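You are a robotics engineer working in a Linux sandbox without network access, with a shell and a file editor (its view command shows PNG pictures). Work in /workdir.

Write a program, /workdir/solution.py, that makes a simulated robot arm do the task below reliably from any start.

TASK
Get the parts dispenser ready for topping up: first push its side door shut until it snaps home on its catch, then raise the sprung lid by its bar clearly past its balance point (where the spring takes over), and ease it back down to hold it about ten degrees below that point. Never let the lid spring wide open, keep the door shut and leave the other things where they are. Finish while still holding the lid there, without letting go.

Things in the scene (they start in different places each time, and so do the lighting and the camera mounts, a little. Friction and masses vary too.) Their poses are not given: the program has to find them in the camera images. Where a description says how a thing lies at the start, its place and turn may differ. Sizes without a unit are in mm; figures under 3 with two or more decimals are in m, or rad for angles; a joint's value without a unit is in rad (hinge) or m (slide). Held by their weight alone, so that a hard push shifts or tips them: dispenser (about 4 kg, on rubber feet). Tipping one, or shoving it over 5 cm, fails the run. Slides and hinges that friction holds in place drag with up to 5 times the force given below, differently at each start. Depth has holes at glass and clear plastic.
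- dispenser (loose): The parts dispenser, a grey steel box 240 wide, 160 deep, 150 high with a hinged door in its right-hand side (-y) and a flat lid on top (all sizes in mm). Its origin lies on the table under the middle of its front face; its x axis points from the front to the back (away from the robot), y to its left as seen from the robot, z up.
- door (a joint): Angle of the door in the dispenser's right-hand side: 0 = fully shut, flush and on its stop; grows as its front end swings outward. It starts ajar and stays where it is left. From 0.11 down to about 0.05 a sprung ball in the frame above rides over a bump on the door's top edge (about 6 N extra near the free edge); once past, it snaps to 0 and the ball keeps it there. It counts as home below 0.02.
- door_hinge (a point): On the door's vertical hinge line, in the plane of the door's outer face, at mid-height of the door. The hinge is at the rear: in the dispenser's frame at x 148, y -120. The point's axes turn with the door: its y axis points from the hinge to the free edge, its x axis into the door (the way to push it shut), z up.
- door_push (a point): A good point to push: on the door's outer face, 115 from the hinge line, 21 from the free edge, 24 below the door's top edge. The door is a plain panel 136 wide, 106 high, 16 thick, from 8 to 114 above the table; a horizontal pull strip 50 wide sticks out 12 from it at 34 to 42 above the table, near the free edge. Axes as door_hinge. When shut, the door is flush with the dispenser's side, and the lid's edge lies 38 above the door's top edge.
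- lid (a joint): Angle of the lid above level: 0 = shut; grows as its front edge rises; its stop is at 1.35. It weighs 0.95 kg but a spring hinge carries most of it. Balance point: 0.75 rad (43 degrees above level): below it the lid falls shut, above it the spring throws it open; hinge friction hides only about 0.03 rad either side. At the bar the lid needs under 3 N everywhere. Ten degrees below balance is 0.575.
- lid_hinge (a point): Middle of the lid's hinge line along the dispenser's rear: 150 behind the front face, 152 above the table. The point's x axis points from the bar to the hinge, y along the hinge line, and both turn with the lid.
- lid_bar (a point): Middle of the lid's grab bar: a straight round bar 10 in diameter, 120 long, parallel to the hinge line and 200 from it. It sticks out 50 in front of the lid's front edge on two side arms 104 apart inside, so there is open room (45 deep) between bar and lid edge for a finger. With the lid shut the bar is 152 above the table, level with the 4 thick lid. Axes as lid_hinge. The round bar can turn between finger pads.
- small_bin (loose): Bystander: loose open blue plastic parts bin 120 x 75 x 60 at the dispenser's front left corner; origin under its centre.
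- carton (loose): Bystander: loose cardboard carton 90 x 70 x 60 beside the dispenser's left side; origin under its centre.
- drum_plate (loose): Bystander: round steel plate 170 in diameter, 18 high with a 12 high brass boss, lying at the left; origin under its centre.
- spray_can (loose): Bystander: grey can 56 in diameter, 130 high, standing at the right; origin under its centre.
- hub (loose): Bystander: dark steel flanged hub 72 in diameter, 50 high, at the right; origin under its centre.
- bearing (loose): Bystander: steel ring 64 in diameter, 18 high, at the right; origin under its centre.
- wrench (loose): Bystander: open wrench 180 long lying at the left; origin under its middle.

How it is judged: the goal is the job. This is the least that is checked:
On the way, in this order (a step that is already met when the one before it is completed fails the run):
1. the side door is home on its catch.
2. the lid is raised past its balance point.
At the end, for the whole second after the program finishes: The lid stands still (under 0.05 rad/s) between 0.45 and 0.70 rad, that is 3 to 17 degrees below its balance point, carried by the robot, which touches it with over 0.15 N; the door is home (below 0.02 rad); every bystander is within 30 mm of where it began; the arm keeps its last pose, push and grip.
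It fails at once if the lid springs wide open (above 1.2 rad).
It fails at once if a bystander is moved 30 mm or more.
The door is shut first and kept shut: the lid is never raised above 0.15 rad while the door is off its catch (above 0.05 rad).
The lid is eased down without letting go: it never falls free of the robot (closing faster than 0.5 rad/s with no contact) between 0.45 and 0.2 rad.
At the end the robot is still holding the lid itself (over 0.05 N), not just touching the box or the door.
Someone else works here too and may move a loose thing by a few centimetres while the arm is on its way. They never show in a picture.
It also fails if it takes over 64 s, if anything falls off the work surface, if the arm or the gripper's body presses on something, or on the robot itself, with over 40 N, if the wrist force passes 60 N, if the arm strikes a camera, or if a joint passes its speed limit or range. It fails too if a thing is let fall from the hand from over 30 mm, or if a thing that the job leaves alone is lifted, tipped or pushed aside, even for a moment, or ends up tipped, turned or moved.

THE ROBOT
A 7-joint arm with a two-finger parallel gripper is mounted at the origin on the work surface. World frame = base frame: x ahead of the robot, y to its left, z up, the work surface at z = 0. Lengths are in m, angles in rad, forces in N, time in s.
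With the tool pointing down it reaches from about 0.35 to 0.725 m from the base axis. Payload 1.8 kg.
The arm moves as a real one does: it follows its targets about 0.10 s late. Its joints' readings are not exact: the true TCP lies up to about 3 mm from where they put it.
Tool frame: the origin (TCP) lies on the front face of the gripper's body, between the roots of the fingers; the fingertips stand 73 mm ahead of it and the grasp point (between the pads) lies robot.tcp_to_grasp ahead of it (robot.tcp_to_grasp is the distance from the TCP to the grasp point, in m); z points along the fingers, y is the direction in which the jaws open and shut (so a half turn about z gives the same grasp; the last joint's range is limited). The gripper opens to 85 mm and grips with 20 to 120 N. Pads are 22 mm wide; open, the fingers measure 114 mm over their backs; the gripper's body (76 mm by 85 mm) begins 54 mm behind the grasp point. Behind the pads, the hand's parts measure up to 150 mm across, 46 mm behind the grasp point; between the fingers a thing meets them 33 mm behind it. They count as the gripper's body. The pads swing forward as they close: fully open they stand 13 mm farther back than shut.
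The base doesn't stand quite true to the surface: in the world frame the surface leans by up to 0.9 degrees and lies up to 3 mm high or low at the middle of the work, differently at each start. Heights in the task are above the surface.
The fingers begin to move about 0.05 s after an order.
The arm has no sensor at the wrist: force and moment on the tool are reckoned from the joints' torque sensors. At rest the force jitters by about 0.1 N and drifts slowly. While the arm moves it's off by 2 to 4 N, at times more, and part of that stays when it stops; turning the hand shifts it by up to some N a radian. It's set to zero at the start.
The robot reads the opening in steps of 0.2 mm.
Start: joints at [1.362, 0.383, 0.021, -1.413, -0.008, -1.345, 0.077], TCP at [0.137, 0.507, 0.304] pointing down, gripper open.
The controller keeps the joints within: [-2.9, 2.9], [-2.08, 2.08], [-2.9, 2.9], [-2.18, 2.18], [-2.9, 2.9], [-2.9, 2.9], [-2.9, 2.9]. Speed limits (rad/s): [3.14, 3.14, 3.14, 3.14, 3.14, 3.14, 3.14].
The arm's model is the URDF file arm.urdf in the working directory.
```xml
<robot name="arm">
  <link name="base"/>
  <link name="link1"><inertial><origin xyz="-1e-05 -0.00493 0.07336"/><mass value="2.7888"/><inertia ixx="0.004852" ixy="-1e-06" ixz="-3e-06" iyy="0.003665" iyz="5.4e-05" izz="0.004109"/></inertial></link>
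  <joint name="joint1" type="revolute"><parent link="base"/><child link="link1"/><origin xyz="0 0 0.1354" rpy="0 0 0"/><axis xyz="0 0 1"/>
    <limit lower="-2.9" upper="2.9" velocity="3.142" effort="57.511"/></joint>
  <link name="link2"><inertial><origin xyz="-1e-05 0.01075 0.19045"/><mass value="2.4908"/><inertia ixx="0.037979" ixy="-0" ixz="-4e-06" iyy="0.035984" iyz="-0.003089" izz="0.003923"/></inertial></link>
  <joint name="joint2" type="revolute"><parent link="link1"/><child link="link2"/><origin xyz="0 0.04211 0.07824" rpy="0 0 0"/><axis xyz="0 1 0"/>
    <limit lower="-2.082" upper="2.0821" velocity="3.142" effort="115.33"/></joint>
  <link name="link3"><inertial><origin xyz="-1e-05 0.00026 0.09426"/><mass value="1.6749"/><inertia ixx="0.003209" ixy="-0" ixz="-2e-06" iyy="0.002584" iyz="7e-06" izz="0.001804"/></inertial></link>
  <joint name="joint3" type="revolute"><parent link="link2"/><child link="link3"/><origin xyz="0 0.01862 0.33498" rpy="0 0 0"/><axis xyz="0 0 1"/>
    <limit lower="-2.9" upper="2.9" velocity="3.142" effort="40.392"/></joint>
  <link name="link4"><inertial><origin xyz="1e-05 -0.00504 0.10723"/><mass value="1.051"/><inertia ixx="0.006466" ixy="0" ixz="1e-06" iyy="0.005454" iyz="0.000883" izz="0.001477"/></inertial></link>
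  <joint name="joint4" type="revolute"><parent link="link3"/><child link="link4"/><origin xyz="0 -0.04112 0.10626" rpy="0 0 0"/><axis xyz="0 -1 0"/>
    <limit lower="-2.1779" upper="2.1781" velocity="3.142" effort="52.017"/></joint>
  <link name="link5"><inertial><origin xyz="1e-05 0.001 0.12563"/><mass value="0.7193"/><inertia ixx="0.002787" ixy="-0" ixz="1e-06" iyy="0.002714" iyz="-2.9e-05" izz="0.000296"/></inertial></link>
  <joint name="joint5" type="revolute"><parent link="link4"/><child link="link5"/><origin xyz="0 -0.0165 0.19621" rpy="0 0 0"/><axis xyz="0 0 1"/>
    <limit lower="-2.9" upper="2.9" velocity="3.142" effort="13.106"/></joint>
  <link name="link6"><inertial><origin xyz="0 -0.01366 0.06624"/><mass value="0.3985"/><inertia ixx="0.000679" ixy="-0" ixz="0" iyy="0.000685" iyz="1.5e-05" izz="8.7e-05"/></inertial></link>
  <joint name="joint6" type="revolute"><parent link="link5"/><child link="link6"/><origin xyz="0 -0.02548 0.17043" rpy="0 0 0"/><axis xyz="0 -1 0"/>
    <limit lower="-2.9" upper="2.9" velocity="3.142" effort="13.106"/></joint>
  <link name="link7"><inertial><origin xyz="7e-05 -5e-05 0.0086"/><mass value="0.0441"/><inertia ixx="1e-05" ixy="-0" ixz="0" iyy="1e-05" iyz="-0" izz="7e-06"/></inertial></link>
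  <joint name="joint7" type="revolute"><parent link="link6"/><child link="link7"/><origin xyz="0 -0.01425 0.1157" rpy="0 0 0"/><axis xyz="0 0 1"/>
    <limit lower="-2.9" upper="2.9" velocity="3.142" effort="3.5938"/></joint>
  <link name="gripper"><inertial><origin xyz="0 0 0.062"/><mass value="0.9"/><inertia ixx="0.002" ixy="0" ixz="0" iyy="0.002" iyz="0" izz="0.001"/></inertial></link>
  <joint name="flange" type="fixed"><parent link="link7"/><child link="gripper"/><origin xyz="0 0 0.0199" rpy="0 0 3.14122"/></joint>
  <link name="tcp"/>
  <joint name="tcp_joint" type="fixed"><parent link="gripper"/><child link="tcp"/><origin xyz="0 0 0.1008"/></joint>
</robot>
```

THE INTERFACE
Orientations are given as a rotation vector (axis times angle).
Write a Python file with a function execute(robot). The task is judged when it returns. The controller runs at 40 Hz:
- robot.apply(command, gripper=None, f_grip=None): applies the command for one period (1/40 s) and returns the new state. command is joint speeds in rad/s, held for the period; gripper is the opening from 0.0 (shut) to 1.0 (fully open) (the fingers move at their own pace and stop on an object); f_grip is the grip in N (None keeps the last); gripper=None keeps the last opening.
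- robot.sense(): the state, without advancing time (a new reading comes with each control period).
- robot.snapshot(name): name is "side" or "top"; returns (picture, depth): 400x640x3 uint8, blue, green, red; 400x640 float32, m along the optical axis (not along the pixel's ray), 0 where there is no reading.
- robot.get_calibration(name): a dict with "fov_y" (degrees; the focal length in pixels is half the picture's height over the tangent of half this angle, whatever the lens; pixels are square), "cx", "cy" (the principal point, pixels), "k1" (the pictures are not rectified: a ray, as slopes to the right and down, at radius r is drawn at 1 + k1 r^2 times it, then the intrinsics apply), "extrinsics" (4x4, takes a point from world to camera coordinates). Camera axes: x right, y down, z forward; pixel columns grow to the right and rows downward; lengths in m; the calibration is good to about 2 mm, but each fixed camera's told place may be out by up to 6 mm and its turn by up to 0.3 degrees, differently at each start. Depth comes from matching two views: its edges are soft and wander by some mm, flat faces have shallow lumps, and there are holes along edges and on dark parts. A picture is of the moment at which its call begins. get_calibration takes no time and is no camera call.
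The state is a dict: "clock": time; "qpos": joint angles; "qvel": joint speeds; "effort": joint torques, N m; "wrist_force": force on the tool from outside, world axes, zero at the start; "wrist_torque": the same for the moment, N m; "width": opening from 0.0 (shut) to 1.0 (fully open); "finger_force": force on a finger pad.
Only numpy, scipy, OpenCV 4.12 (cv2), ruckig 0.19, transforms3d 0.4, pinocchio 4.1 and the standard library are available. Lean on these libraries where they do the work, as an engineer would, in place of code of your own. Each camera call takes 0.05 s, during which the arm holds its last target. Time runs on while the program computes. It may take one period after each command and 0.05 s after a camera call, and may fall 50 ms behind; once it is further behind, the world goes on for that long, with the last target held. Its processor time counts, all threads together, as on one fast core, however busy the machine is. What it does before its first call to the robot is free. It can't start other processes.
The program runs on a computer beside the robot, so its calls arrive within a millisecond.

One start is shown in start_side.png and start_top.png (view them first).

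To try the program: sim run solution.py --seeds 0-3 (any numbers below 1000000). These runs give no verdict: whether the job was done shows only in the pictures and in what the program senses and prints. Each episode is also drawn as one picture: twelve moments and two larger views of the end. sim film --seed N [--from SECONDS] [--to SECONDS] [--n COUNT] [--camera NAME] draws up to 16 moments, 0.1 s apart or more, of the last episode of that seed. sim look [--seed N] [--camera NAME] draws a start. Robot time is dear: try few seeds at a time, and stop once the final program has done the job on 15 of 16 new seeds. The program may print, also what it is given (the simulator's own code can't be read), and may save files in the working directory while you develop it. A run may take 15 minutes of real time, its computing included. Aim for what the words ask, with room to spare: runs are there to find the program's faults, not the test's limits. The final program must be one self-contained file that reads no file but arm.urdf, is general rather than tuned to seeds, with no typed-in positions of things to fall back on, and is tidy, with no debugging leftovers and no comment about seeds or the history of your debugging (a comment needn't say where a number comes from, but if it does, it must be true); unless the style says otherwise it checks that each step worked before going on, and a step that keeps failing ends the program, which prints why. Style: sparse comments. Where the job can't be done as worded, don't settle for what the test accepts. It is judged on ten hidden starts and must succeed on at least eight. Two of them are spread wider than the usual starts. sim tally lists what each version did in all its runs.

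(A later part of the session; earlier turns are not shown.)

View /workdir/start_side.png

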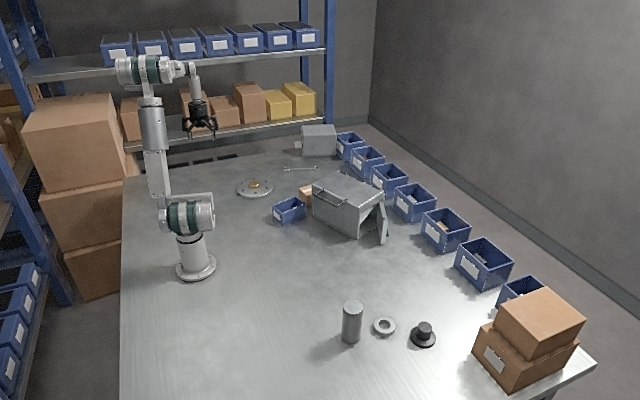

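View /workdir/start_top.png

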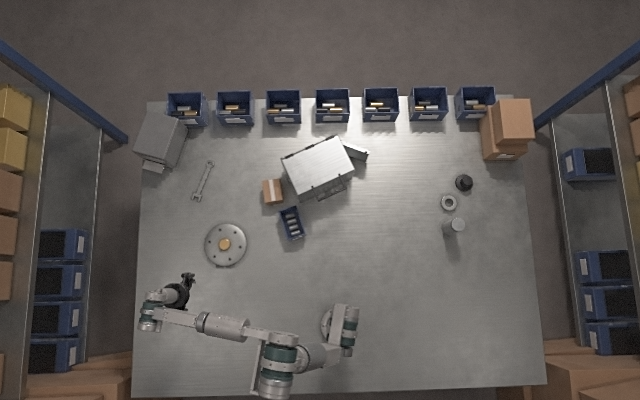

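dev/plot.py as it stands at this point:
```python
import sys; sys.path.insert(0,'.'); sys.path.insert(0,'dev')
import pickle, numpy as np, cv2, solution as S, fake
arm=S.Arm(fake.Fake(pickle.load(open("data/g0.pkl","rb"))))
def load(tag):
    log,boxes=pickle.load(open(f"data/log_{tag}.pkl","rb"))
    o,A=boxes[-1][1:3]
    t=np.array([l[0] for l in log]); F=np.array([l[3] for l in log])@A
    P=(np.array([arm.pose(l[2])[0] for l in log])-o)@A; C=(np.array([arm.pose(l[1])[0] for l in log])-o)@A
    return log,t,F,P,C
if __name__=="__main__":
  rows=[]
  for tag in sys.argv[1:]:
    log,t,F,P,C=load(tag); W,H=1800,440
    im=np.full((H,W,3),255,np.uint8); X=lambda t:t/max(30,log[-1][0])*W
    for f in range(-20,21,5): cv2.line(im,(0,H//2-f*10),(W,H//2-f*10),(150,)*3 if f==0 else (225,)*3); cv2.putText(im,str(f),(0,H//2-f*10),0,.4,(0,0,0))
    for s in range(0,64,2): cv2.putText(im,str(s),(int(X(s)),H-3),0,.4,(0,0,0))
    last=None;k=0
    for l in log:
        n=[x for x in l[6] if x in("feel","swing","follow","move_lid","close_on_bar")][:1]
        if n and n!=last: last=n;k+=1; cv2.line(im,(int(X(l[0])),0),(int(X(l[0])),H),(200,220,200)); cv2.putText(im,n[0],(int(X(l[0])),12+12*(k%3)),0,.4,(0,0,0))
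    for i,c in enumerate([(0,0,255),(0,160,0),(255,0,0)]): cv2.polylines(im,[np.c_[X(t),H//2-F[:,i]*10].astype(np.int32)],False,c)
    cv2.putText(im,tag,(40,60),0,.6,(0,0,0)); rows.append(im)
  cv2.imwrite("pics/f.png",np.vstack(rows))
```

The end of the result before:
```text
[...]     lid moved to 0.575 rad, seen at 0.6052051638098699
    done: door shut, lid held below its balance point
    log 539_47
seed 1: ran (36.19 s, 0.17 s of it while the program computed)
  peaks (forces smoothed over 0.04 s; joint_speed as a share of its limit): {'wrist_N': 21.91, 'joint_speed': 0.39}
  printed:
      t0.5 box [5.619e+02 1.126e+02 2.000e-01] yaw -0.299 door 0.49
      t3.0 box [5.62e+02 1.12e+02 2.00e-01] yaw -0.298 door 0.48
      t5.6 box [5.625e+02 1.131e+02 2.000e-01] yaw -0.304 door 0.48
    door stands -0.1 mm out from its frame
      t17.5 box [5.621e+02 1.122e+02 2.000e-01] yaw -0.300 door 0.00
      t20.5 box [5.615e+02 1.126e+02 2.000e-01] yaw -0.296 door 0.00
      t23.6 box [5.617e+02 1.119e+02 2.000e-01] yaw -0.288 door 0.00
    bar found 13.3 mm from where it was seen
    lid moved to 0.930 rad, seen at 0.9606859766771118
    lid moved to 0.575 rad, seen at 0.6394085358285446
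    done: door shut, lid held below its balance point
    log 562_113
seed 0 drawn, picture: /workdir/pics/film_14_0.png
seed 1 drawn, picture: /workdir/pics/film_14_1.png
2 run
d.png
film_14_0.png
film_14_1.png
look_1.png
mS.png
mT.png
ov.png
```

```bash
cd /workdir; python3 dev/plot.py 539_47 562_113
```

View /workdir/pics/f.png

View /workdir/pics/film_14_1.png

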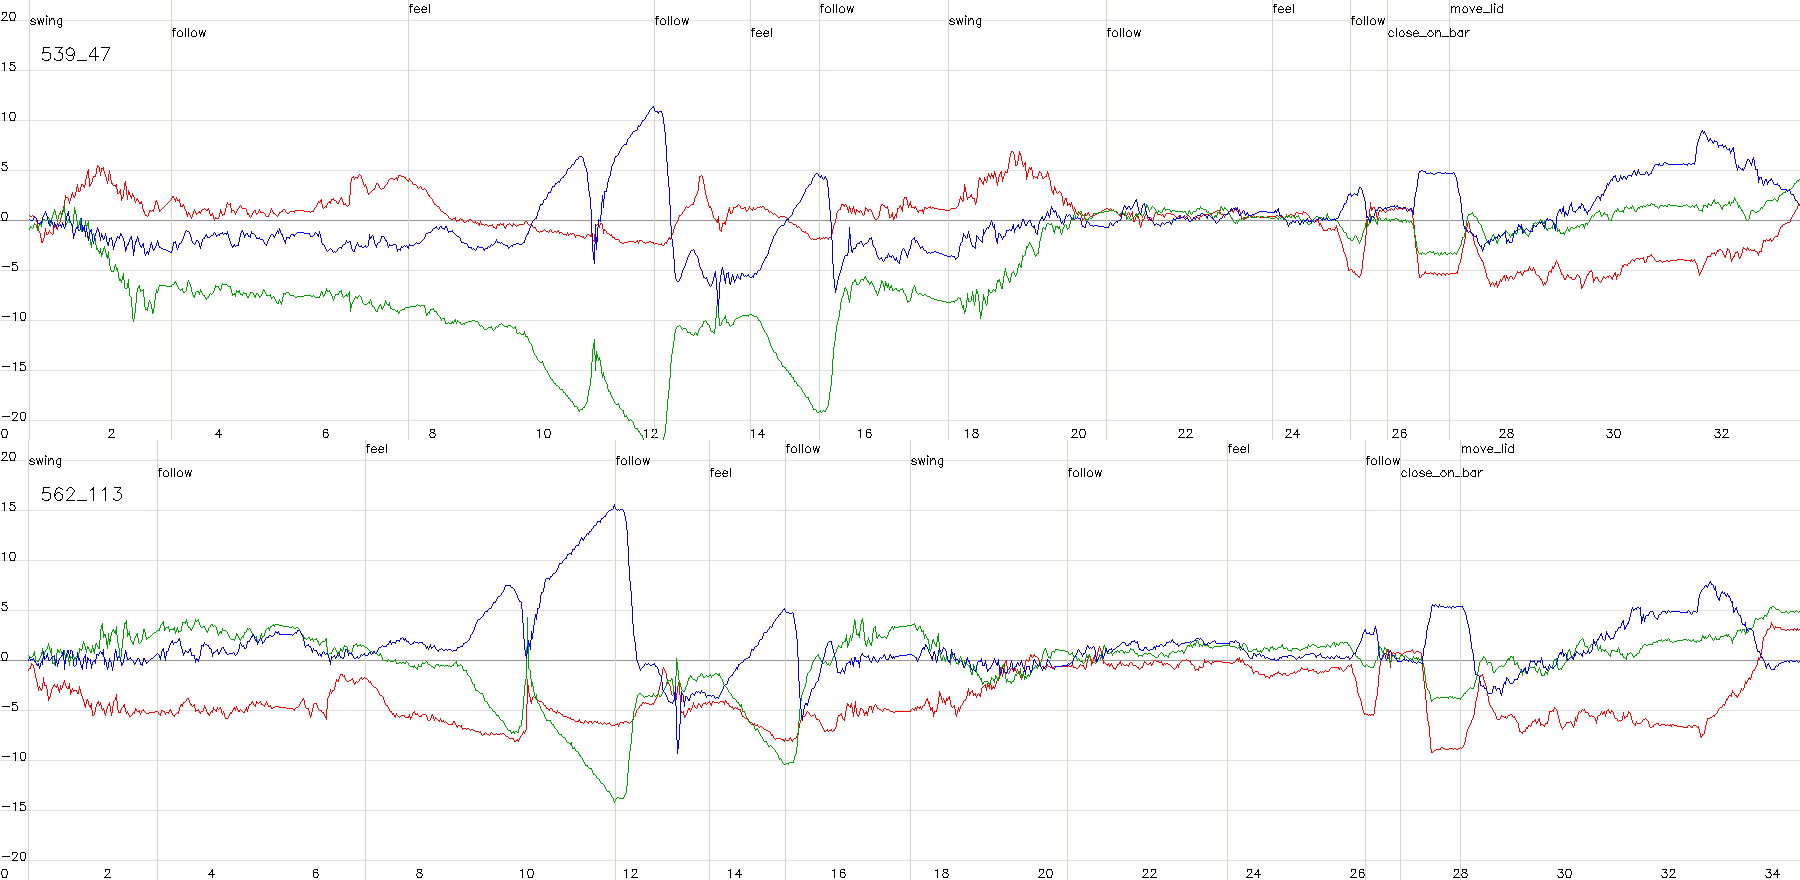

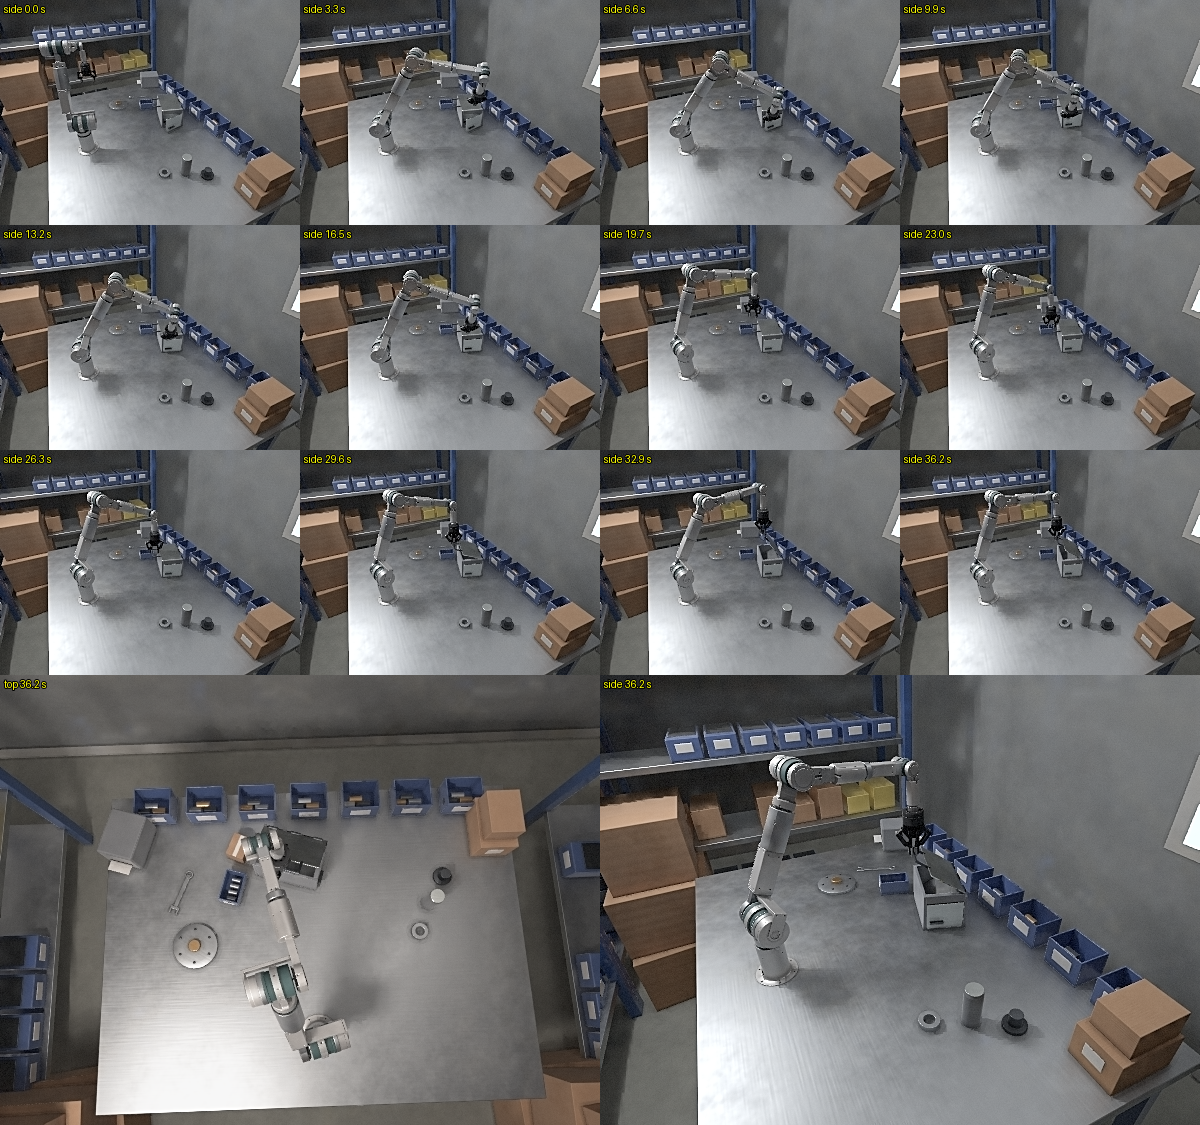

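```bash
cd /workdir; cat > dev/dump.py <<'E'
import sys; sys.path.insert(0,'dev')
from plot import *
np.set_printoptions(precision=1,suppress=True,linewidth=200,floatmode="fixed")
log,t,F,P,C=load(sys.argv[1]); a,b,k=float(sys.argv[2]),float(sys.argv[3]),int(sys.argv[4])
for i in np.where((t>a)&(t<b))[0][::k]: print("%.2f"%t[i],"P",P[i]*1e3,"C-P",(C[i]-P[i])*1e3,"F",F[i],"w %.1f ff %.1f"%(log[i][4]*85,log[i][5]),log[i][6][:2])
E
python3 dev/dump.py 562_113 5 16 6; python3 dev/dump.py 562_113 22 37 8
```

```text
5.02 P [  80.3 -208.3  103.6] C-P [-1.1  6.2 -9.0] F [-4.2  2.2  2.2] w 0.0 ff 0.0 ['step_to', 'follow']
5.17 P [  80.3 -208.3   94.7] C-P [-1.0  6.2 -4.6] F [-4.6  3.3  2.3] w 0.0 ff 0.0 ['step_to', 'follow']
5.32 P [  80.6 -208.1   93.0] C-P [-1.2  6.0 -3.0] F [-4.6  3.5  2.8] w 0.0 ff 0.0 ['rest', 'follow']
5.67 P [  80.7 -208.7   92.9] C-P [-1.5  6.8 -2.9] F [-5.0  3.2  2.7] w 0.0 ff 0.0 ['step_to', 'follow']
5.82 P [  79.1 -208.6   91.2] C-P [-3.6  9.8 -1.2] F [-4.1  2.7  2.6] w 0.0 ff 0.0 ['step_to', 'follow']
5.97 P [  74.2 -204.5   90.2] C-P [-4.0 10.9 -0.2] F [-5.3  2.3  1.4] w 0.0 ff 0.0 ['step_to', 'follow']
6.12 P [  69.2 -198.6   91.5] C-P [-4.0 10.7 -1.5] F [-4.6  1.8  0.7] w 0.0 ff 0.0 ['step_to', 'follow']
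6.27 P [  64.6 -192.2   92.4] C-P [-4.0 10.2 -2.4] F [-5.7  2.0  0.6] w 0.0 ff 0.0 ['step_to', 'follow']
6.42 P [  61.6 -189.3   92.7] C-P [-5.1 13.7 -2.7] F [-3.1  1.0  0.3] w -0.0 ff 1.0 ['step_to', 'follow']
6.57 P [  57.4 -184.9   92.5] C-P [-4.6 15.8 -2.5] F [-1.4  1.2  0.2] w -0.0 ff 1.1 ['step_to', 'follow']
6.72 P [  53.3 -174.9   92.5] C-P [-3.5 12.1 -2.5] F [-2.2  0.9  0.5] w -0.0 ff 1.0 ['step_to', 'follow']
6.87 P [  51.0 -168.9   92.6] C-P [-1.8  7.6 -2.6] F [-2.2  1.7  0.2] w -0.0 ff 0.9 ['step_to', 'follow']
7.02 P [  50.8 -168.3   92.5] C-P [-1.6  7.0 -2.5] F [-1.7  1.3  0.6] w -0.0 ff 0.9 ['rest', 'follow']
7.17 P [  50.8 -168.0   92.5] C-P [-1.6  8.2 -2.5] F [-2.4  0.8  0.5] w -0.0 ff 1.0 ['step_to', 'feel']
7.32 P [  50.4 -166.2   92.5] C-P [-1.2  7.9 -2.5] F [-3.4  0.4  1.3] w -0.0 ff 1.0 ['step_to', 'feel']
7.47 P [  50.2 -164.7   92.4] C-P [-1.0  7.9 -2.4] F [-4.5 -0.1  1.5] w -0.0 ff 1.0 ['step_to', 'feel']
7.62 P [  50.2 -163.1   92.4] C-P [-0.9  7.8 -2.4] F [-5.7  0.0  1.6] w 0.0 ff 1.0 ['step_to', 'feel']
7.77 P [  50.2 -161.7   92.3] C-P [-0.9  7.9 -2.3] F [-5.6 -0.2  2.2] w 0.0 ff 1.0 ['step_to', 'feel']
7.92 P [  50.4 -160.1   92.2] C-P [-1.1  7.8 -2.2] F [-6.0 -0.6  1.6] w 0.0 ff 1.0 ['step_to', 'feel']
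8.07 P [  50.6 -158.5   92.2] C-P [-1.3  7.7 -2.2] F [-5.6 -0.5  1.6] w 0.0 ff 1.0 ['step_to', 'feel']
8.22 P [  50.8 -156.8   92.3] C-P [-1.5  7.5 -2.3] F [-5.5 -0.2  1.1] w 0.0 ff 1.0 ['step_to', 'feel']
8.37 P [  50.9 -155.2   92.4] C-P [-1.5  7.4 -2.4] F [-6.0 -0.9  1.5] w 0.0 ff 1.0 ['step_to', 'feel']
8.52 P [  51.0 -153.7   92.6] C-P [-1.7  7.3 -2.6] F [-6.2 -0.6  1.2] w 0.0 ff 1.0 ['step_to', 'feel']
8.67 P [  51.1 -152.0   92.6] C-P [-1.8  7.2 -2.6] F [-6.5 -0.5  1.1] w 0.0 ff 1.0 ['step_to', 'feel']
8.82 P [  51.1 -150.5   92.7] C-P [-1.8  7.2 -2.7] F [-6.7 -0.7  1.2] w 0.0 ff 1.0 ['step_to', 'feel']
8.97 P [  51.2 -149.5   92.7] C-P [-1.8  7.7 -2.7] F [-6.8 -1.1  1.7] w 0.0 ff 1.3 ['step_to', 'feel']
9.12 P [  51.1 -149.2   92.6] C-P [-1.7  8.9 -2.6] F [-7.0 -2.4  2.8] w 0.0 ff 1.8 ['step_to', 'feel']
9.27 P [  51.1 -148.9   92.5] C-P [-1.7 10.1 -2.5] F [-7.2 -3.4  4.2] w 0.0 ff 2.4 ['step_to', 'feel']
9.42 P [  51.1 -148.7   92.5] C-P [-1.6 11.4 -2.5] F [-7.5 -4.4  5.0] w 0.0 ff 2.9 ['step_to', 'feel']
9.57 P [  51.1 -148.5   92.5] C-P [-1.6 12.7 -2.5] F [-7.3 -5.6  5.9] w 0.0 ff 3.4 ['step_to', 'feel']
9.72 P [  51.0 -148.4   92.5] C-P [-1.6 14.1 -2.5] F [-7.4 -6.4  7.0] w 0.0 ff 4.0 ['step_to', 'feel']
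9.87 P [  51.0 -148.2   92.5] C-P [-1.5 15.3 -2.5] F [-7.9 -7.3  7.2] w 0.0 ff 4.3 ['step_to', 'feel']
10.02 P [  50.9 -146.4   92.5] C-P [-1.4 15.1 -2.5] F [-8.0 -6.6  5.9] w 0.0 ff 3.9 ['step_to', 'feel']
10.17 P [  52.4 -137.1   93.9] C-P [-2.9  7.2 -3.9] F [-1.9  4.2  1.1] w 0.0 ff 4.7 ['step_to', 'feel']
10.32 P [  52.2 -137.2   93.4] C-P [-2.6  8.9 -3.4] F [-3.9 -3.9  4.5] w -0.0 ff 3.0 ['step_to', 'feel']
10.47 P [  52.2 -137.2   93.3] C-P [-2.6 10.4 -3.3] F [-4.4 -5.2  6.8] w -0.0 ff 3.6 ['step_to', 'feel']
10.62 P [  52.2 -137.1   93.3] C-P [-2.7 11.8 -3.3] F [-4.8 -6.1  8.4] w -0.0 ff 4.2 ['step_to', 'feel']
10.77 P [  52.3 -137.1   93.3] C-P [-2.7 13.3 -3.3] F [-5.2 -7.3  9.2] w -0.0 ff 4.6 ['step_to', 'feel']
10.92 P [  52.3 -137.1   93.3] C-P [-2.7 14.8 -3.3] F [-5.7 -8.0 10.2] w -0.0 ff 5.1 ['step_to', 'feel']
11.07 P [  52.3 -137.1   93.2] C-P [-2.7 16.3 -3.2] F [-6.0 -8.7 11.1] w -0.0 ff 5.5 ['step_to', 'feel']
11.22 P [  52.3 -137.1   93.2] C-P [-2.7 17.7 -3.2] F [-6.2 -9.8 12.2] w -0.0 ff 6.0 ['step_to', 'feel']
11.37 P [  52.4 -137.1   93.2] C-P [-2.7 19.3 -3.2] F [ -6.2 -10.8  12.8] w -0.0 ff 6.5 ['step_to', 'feel']
11.52 P [  52.3 -137.0   93.2] C-P [-2.7 20.7 -3.2] F [ -6.2 -11.8  13.9] w -0.0 ff 6.9 ['step_to', 'feel']
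11.67 P [  52.3 -137.0   93.2] C-P [-2.6 22.2 -3.2] F [ -6.3 -12.9  14.4] w -0.0 ff 7.4 ['step_to', 'feel']
11.82 P [  52.4 -137.1   93.2] C-P [-2.6 23.8 -3.2] F [ -6.5 -13.9  15.2] w -0.0 ff 7.8 ['step_to', 'feel']
11.97 P [  52.3 -137.0   93.2] C-P [-2.6 21.2 -3.2] F [ -6.3 -13.9  15.0] w -0.0 ff 7.9 ['step_to', 'follow']
12.12 P [  52.4 -137.1   93.4] C-P [-2.8 14.9 -3.4] F [ -6.3 -10.7  10.4] w -0.0 ff 6.2 ['step_to', 'follow']
12.27 P [  52.4 -137.3   93.7] C-P [-2.8 10.6 -3.7] F [-5.2 -4.0  0.3] w -0.0 ff 3.0 ['step_to', 'follow']
12.42 P [  52.4 -137.3   93.7] C-P [-2.8 10.5 -3.7] F [-4.3 -3.7 -0.5] w -0.0 ff 2.7 ['rest', 'follow']
12.57 P [  52.4 -137.3   93.7] C-P [-2.8 10.5 -3.5] F [-4.3 -3.6 -0.4] w -0.0 ff 2.7 ['step_to', 'follow']
12.72 P [  52.2 -137.3   93.8] C-P [-2.6 10.5  1.5] F [-2.8 -3.6 -1.4] w -0.0 ff 2.6 ['step_to', 'follow']
12.87 P [  49.7 -137.3   96.9] C-P [-0.2 10.5  7.3] F [-2.3 -2.1 -3.7] w -0.0 ff 2.3 ['step_to', 'follow']
13.02 P [  48.5 -136.7  106.3] C-P [1.1 9.9 7.0] F [-4.3 -3.4 -2.6] w -0.0 ff 1.9 ['step_to', 'follow']
13.17 P [  48.7 -137.3  116.0] C-P [ 0.8 10.5  6.2] F [-5.1 -3.1 -3.6] w -0.0 ff 2.6 ['step_to', 'follow']
13.32 P [  49.8 -137.2  126.3] C-P [-0.2 10.4  3.9] F [-5.2 -1.6 -3.6] w -0.0 ff 2.3 ['step_to', 'follow']
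13.47 P [  50.3 -137.2  132.3] C-P [-0.7 10.4 -0.3] F [-4.4 -1.7 -3.2] w -0.0 ff 2.4 ['step_to', 'follow']
13.62 P [  50.3 -137.2  132.8] C-P [-0.7 10.4 -0.8] F [-4.4 -1.6 -3.7] w -0.0 ff 2.2 ['rest', 'follow']
13.77 P [  50.3 -137.2  132.8] C-P [-0.7 11.7 -0.8] F [-4.2 -1.4 -3.7] w -0.0 ff 2.3 ['step_to', 'feel']
13.92 P [  50.2 -137.2  132.7] C-P [-0.6 13.2 -0.7] F [-4.2 -1.9 -3.1] w -0.0 ff 2.6 ['step_to', 'feel']
14.07 P [  50.3 -137.2  132.7] C-P [-0.7 14.6 -0.7] F [-4.6 -3.3 -1.7] w -0.0 ff 3.2 ['step_to', 'feel']
14.22 P [  50.3 -137.2  132.7] C-P [-0.7 16.1 -0.7] F [-4.7 -4.2 -0.9] w -0.0 ff 3.8 ['step_to', 'feel']
14.37 P [  50.4 -137.2  132.6] C-P [-0.7 17.6 -0.7] F [-5.9 -5.4  0.0] w -0.0 ff 4.3 ['step_to', 'feel']
14.52 P [  50.5 -137.1  132.6] C-P [-0.8 19.1 -0.7] F [-6.5 -6.6  1.0] w -0.0 ff 4.8 ['step_to', 'feel']
14.67 P [  50.5 -137.1  132.6] C-P [-0.8 20.6 -0.6] F [-6.7 -7.5  2.0] w -0.0 ff 5.4 ['step_to', 'feel']
14.82 P [  50.6 -137.1  132.6] C-P [-0.9 22.1 -0.6] F [-7.2 -8.6  3.0] w -0.0 ff 5.9 ['step_to', 'feel']
14.97 P [  50.6 -137.1  132.6] C-P [-0.9 23.5 -0.6] F [-7.8 -9.3  4.1] w -0.0 ff 6.3 ['step_to', 'feel']
15.12 P [  50.6 -137.1  132.6] C-P [-0.9 23.3 -0.6] F [ -8.2 -10.5   5.1] w -0.0 ff 6.8 ['step_to', 'feel']
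15.27 P [  50.6 -137.1  132.6] C-P [-0.9 21.5 -0.6] F [ -8.1 -10.3   4.7] w -0.0 ff 6.7 ['step_to', 'follow']
15.42 P [  50.6 -137.2  132.9] C-P [-1.0 13.7 -0.9] F [-6.5 -5.3 -3.2] w -0.0 ff 4.2 ['step_to', 'follow']
15.57 P [  51.0 -137.3  135.4] C-P [-1.4  5.5 -3.4] F [-5.2 -1.4 -4.5] w -0.0 ff 2.0 ['step_to', 'follow']
15.72 P [  51.3 -137.2  137.8] C-P [-1.8  3.4 -5.8] F [-5.6  0.2 -2.5] w -0.0 ff 1.1 ['step_to', 'follow']
15.87 P [  51.4 -137.2  137.8] C-P [-1.9  3.4 -5.8] F [-6.8 -0.4  0.2] w -0.0 ff 1.3 ['rest', 'follow']
22.02 P [-44.6  -4.0 169.2] C-P [-5.1  5.0 -7.2] F [-0.8  0.4  0.9] w 40.1 ff 0.0 ['step_to', 'follow']
22.22 P [-44.6  -3.8 164.1] C-P [-5.0  4.8 -7.2] F [-0.5  0.4  1.1] w 40.1 ff 0.0 ['step_to', 'follow']
22.42 P [-44.6  -3.8 159.1] C-P [-5.1  4.8 -7.2] F [-0.5  0.5  1.4] w 40.1 ff 0.0 ['step_to', 'follow']
22.62 P [-44.7  -3.5 154.1] C-P [-5.0  4.6 -7.1] F [-0.8  0.8  1.7] w 40.1 ff 0.0 ['step_to', 'follow']
22.82 P [-44.7  -3.4 149.1] C-P [-5.0  4.4 -7.2] F [-0.1  0.6  1.7] w 40.1 ff 0.0 ['step_to', 'follow']
23.02 P [-44.6  -3.4 144.1] C-P [-5.1  4.4 -7.2] F [-0.7  1.6  1.9] w 40.1 ff 0.0 ['step_to', 'follow']
23.22 P [-44.6  -3.4 139.2] C-P [-5.1  4.4 -6.3] F [0.0 1.4 1.6] w 40.1 ff 0.0 ['step_to', 'follow']
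23.42 P [-44.5  -3.4 137.9] C-P [-5.2  4.4 -5.0] F [-0.1  1.3  1.9] w 40.1 ff 0.0 ['rest', 'follow']
23.82 P [-44.7  -3.3 137.1] C-P [-3.3  4.3 -4.2] F [-0.1  1.3  1.9] w 40.1 ff 0.0 ['step_to', 'feel']
24.02 P [-43.6  -3.3 136.5] C-P [-2.4  4.2 -3.6] F [-0.6  1.4  0.8] w 40.1 ff 0.0 ['step_to', 'feel']
24.22 P [-40.5  -3.2 137.4] C-P [-3.5  4.2 -4.5] F [-1.2  1.2  0.3] w 40.1 ff 0.0 ['step_to', 'feel']
24.42 P [-38.0  -3.4 137.7] C-P [-4.0  4.4 -4.8] F [-1.7  1.2  0.3] w 40.1 ff 0.0 ['step_to', 'feel']
24.62 P [-35.8  -3.5 137.9] C-P [-4.1  4.4 -5.0] F [-1.4  1.1  0.1] w 40.1 ff 0.0 ['step_to', 'feel']
24.82 P [-33.8  -3.5 137.9] C-P [-4.1  4.4 -5.0] F [-1.6  1.1  0.3] w 40.1 ff 0.0 ['step_to', 'feel']
25.02 P [-31.8  -3.5 137.9] C-P [-4.1  4.4 -5.0] F [-1.0  1.1  0.3] w 40.1 ff 0.0 ['step_to', 'feel']
25.22 P [-29.8  -3.6 138.0] C-P [-4.1  4.4 -5.1] F [-1.2  1.5  0.6] w 40.1 ff 0.0 ['step_to', 'feel']
25.42 P [-27.9  -3.6 137.9] C-P [-4.1  4.4 -5.0] F [-1.4  1.2  0.5] w 40.1 ff 0.0 ['step_to', 'feel']
25.62 P [-25.9  -3.6 138.0] C-P [-4.1  4.4 -5.1] F [-1.0  1.4  0.2] w 40.1 ff 0.0 ['step_to', 'feel']
25.82 P [-23.9  -3.6 138.0] C-P [-4.1  4.4 -5.1] F [-0.9  1.6  0.3] w 40.1 ff 0.0 ['step_to', 'feel']
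26.02 P [-21.9  -3.7 138.0] C-P [-4.0  4.4 -5.1] F [-0.7  1.4  0.1] w 40.1 ff 0.0 ['step_to', 'feel']
26.22 P [-21.5  -3.6 137.7] C-P [-2.5  4.3 -4.8] F [-3.8  0.1  1.8] w 40.1 ff 1.6 ['step_to', 'feel']
26.42 P [-21.4  -3.6 137.6] C-P [-4.6  4.3 -4.7] F [-5.5 -0.8  2.6] w 40.1 ff 2.5 ['step_to', 'follow']
26.62 P [-21.6  -3.7 137.4] C-P [-11.8   4.6  -4.5] F [ 0.2  1.2 -0.1] w 40.1 ff 0.0 ['step_to', 'follow']
26.82 P [-29.9  -4.4 137.6] C-P [-6.5  5.3 -4.7] F [0.4 0.0 0.7] w 40.1 ff 0.0 ['step_to', 'follow']
27.02 P [-30.9  -4.0 137.9] C-P [-5.5  4.9 -5.0] F [ 0.5  0.4 -0.2] w 40.1 ff 0.0 ['rest', 'close_on_bar']
27.22 P [-31.2  -3.9 138.0] C-P [-5.2  4.7 -5.1] F [ 1.0 -0.0 -0.2] w 30.6 ff 0.0 ['rest', 'close_on_bar']
27.42 P [-31.7  -3.6 137.9] C-P [-4.7  4.5 -5.0] F [-0.5 -0.3 -0.4] w 19.7 ff 0.4 ['rest', 'close_on_bar']
27.62 P [-36.6  -3.3 137.4] C-P [ 0.2  4.2 -4.5] F [-9.2 -4.0  5.5] w 8.9 ff 20.1 ['rest', 'close_on_bar']
27.82 P [-36.6  -3.3 137.4] C-P [ 0.2  4.2 -4.5] F [-8.8 -3.8  5.4] w 8.9 ff 20.0 ['rest', 'close_on_bar']
28.02 P [-36.6  -3.3 137.4] C-P [ 0.2  4.2 -4.5] F [-9.0 -3.8  5.3] w 8.9 ff 20.0 ['rest', 'close_on_bar']
28.22 P [-36.6  -3.3 137.4] C-P [-0.2  4.0 -4.3] F [-8.4 -3.3  4.9] w 8.9 ff 20.0 ['step_to', 'move_lid']
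28.42 P [-36.6  -3.3 137.9] C-P [-0.7  3.8 -1.5] F [-5.3 -2.5 -0.7] w 8.9 ff 19.5 ['step_to', 'move_lid']
28.62 P [-36.7  -3.4 142.3] C-P [-0.4  3.8  2.1] F [-2.2  0.2 -2.8] w 8.9 ff 19.4 ['step_to', 'move_lid']
28.82 P [-36.1  -3.3 153.9] C-P [-0.0  3.8  2.2] F [-5.3 -1.2 -2.7] w 8.9 ff 19.5 ['step_to', 'move_lid']
29.02 P [-34.8  -3.3 166.0] C-P [0.4 3.7 1.9] F [-5.6 -0.4 -2.5] w 8.9 ff 19.5 ['step_to', 'move_lid']
29.22 P [-32.8  -3.3 178.0] C-P [0.8 3.7 1.7] F [-5.9 -0.5 -2.0] w 8.9 ff 19.5 ['step_to', 'move_lid']
29.42 P [-30.1  -3.3 189.9] C-P [1.2 3.6 1.5] F [-6.8 -1.3 -1.4] w 8.9 ff 19.6 ['step_to', 'move_lid']
29.62 P [-26.7  -3.3 201.8] C-P [1.4 3.5 1.0] F [-6.4 -1.1 -0.5] w 8.9 ff 19.5 ['step_to', 'move_lid']
29.82 P [-22.3  -3.3 214.2] C-P [ 1.3  3.4 -0.2] F [-6.4 -1.5 -1.1] w 8.9 ff 19.5 ['step_to', 'move_lid']
30.02 P [-16.4  -3.3 227.9] C-P [ 0.6  3.3 -3.1] F [-5.2 -0.6 -0.0] w 8.9 ff 19.5 ['step_to', 'move_lid']
30.22 P [-11.1  -3.3 238.2] C-P [ 1.0  3.3 -2.8] F [-6.2  0.7 -0.1] w 8.9 ff 19.5 ['step_to', 'move_lid']
30.42 P [ -4.9  -3.3 248.9] C-P [ 1.2  3.2 -3.3] F [-5.3  1.5  0.7] w 8.9 ff 19.5 ['step_to', 'move_lid']
30.62 P [  1.9  -3.4 259.1] C-P [ 1.4  3.2 -3.8] F [-5.4  1.1  1.1] w 8.9 ff 19.5 ['step_to', 'move_lid']
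30.82 P [  9.1  -3.4 268.6] C-P [ 1.8  3.2 -4.0] F [-5.5  1.0  2.0] w 8.9 ff 19.6 ['step_to', 'move_lid']
31.02 P [ 17.1  -3.5 278.0] C-P [ 1.8  3.2 -4.6] F [-5.2  0.4  2.3] w 8.9 ff 19.6 ['step_to', 'move_lid']
31.22 P [ 25.4  -3.5 286.7] C-P [ 2.0  3.1 -4.9] F [-6.1  1.0  3.3] w 8.9 ff 19.6 ['step_to', 'move_lid']
31.42 P [ 34.2  -3.6 294.9] C-P [ 1.3  3.1 -5.9] F [-5.3  0.7  4.5] w 8.9 ff 19.6 ['step_to', 'move_lid']
31.62 P [ 40.5  -3.7 300.1] C-P [-0.4  3.2 -6.7] F [-6.4  1.1  5.2] w 8.9 ff 19.8 ['step_to', 'move_lid']
31.82 P [ 43.0  -3.7 301.9] C-P [-1.8  3.3 -7.2] F [-6.8  1.6  4.8] w 8.9 ff 19.9 ['step_to', 'move_lid']
32.02 P [ 43.3  -3.7 302.1] C-P [-2.2  3.3 -7.3] F [-6.5  2.1  4.6] w 8.9 ff 19.9 ['rest', 'move_lid']
32.22 P [ 43.2  -3.7 302.1] C-P [-2.1  3.3 -7.3] F [-6.6  1.9  4.9] w 8.9 ff 19.9 ['rest', 'move_lid']
32.62 P [ 43.2  -3.7 302.1] C-P [-2.8  3.4 -7.2] F [-6.7  1.9  4.7] w 8.9 ff 19.9 ['step_to', 'move_lid']
32.82 P [ 41.9  -3.7 301.0] C-P [-5.4  3.6 -8.3] F [-7.5  2.4  7.0] w 8.9 ff 20.1 ['step_to', 'move_lid']
33.02 P [ 36.8  -3.7 297.0] C-P [-8.1  3.9 -9.4] F [-5.5  2.0  7.4] w 8.9 ff 20.0 ['step_to', 'move_lid']
33.22 P [ 28.9  -3.7 290.1] C-P [ -9.6   4.1 -10.1] F [-4.4  2.3  6.6] w 8.9 ff 19.9 ['step_to', 'move_lid']
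33.42 P [ 20.7  -3.6 282.0] C-P [-10.0   4.4 -10.3] F [-3.3  2.2  4.7] w 8.9 ff 19.9 ['step_to', 'move_lid']
33.62 P [ 11.7  -3.6 272.1] C-P [-9.1  4.6 -9.2] F [-2.7  3.1  3.5] w 8.9 ff 19.9 ['step_to', 'move_lid']
33.82 P [  4.3  -3.6 262.8] C-P [-8.5  4.7 -8.9] F [-1.1  3.8  2.0] w 8.9 ff 19.9 ['step_to', 'move_lid']
34.02 P [ -1.4  -3.7 255.0] C-P [-6.9  4.7 -7.0] F [ 2.4  4.4 -0.2] w 8.9 ff 19.7 ['step_to', 'move_lid']
34.22 P [ -4.0  -3.7 251.4] C-P [-5.5  4.9 -5.4] F [ 3.3  5.1 -0.7] w 8.9 ff 19.6 ['step_to', 'move_lid']
34.42 P [ -4.3  -3.7 250.9] C-P [-5.2  5.0 -4.9] F [ 3.0  4.8 -0.2] w 8.9 ff 19.6 ['rest', 'move_lid']
34.62 P [ -4.3  -3.7 250.9] C-P [-5.2  5.0 -5.0] F [ 2.9  4.9 -0.0] w 8.9 ff 19.6 ['rest', 'move_lid']
```

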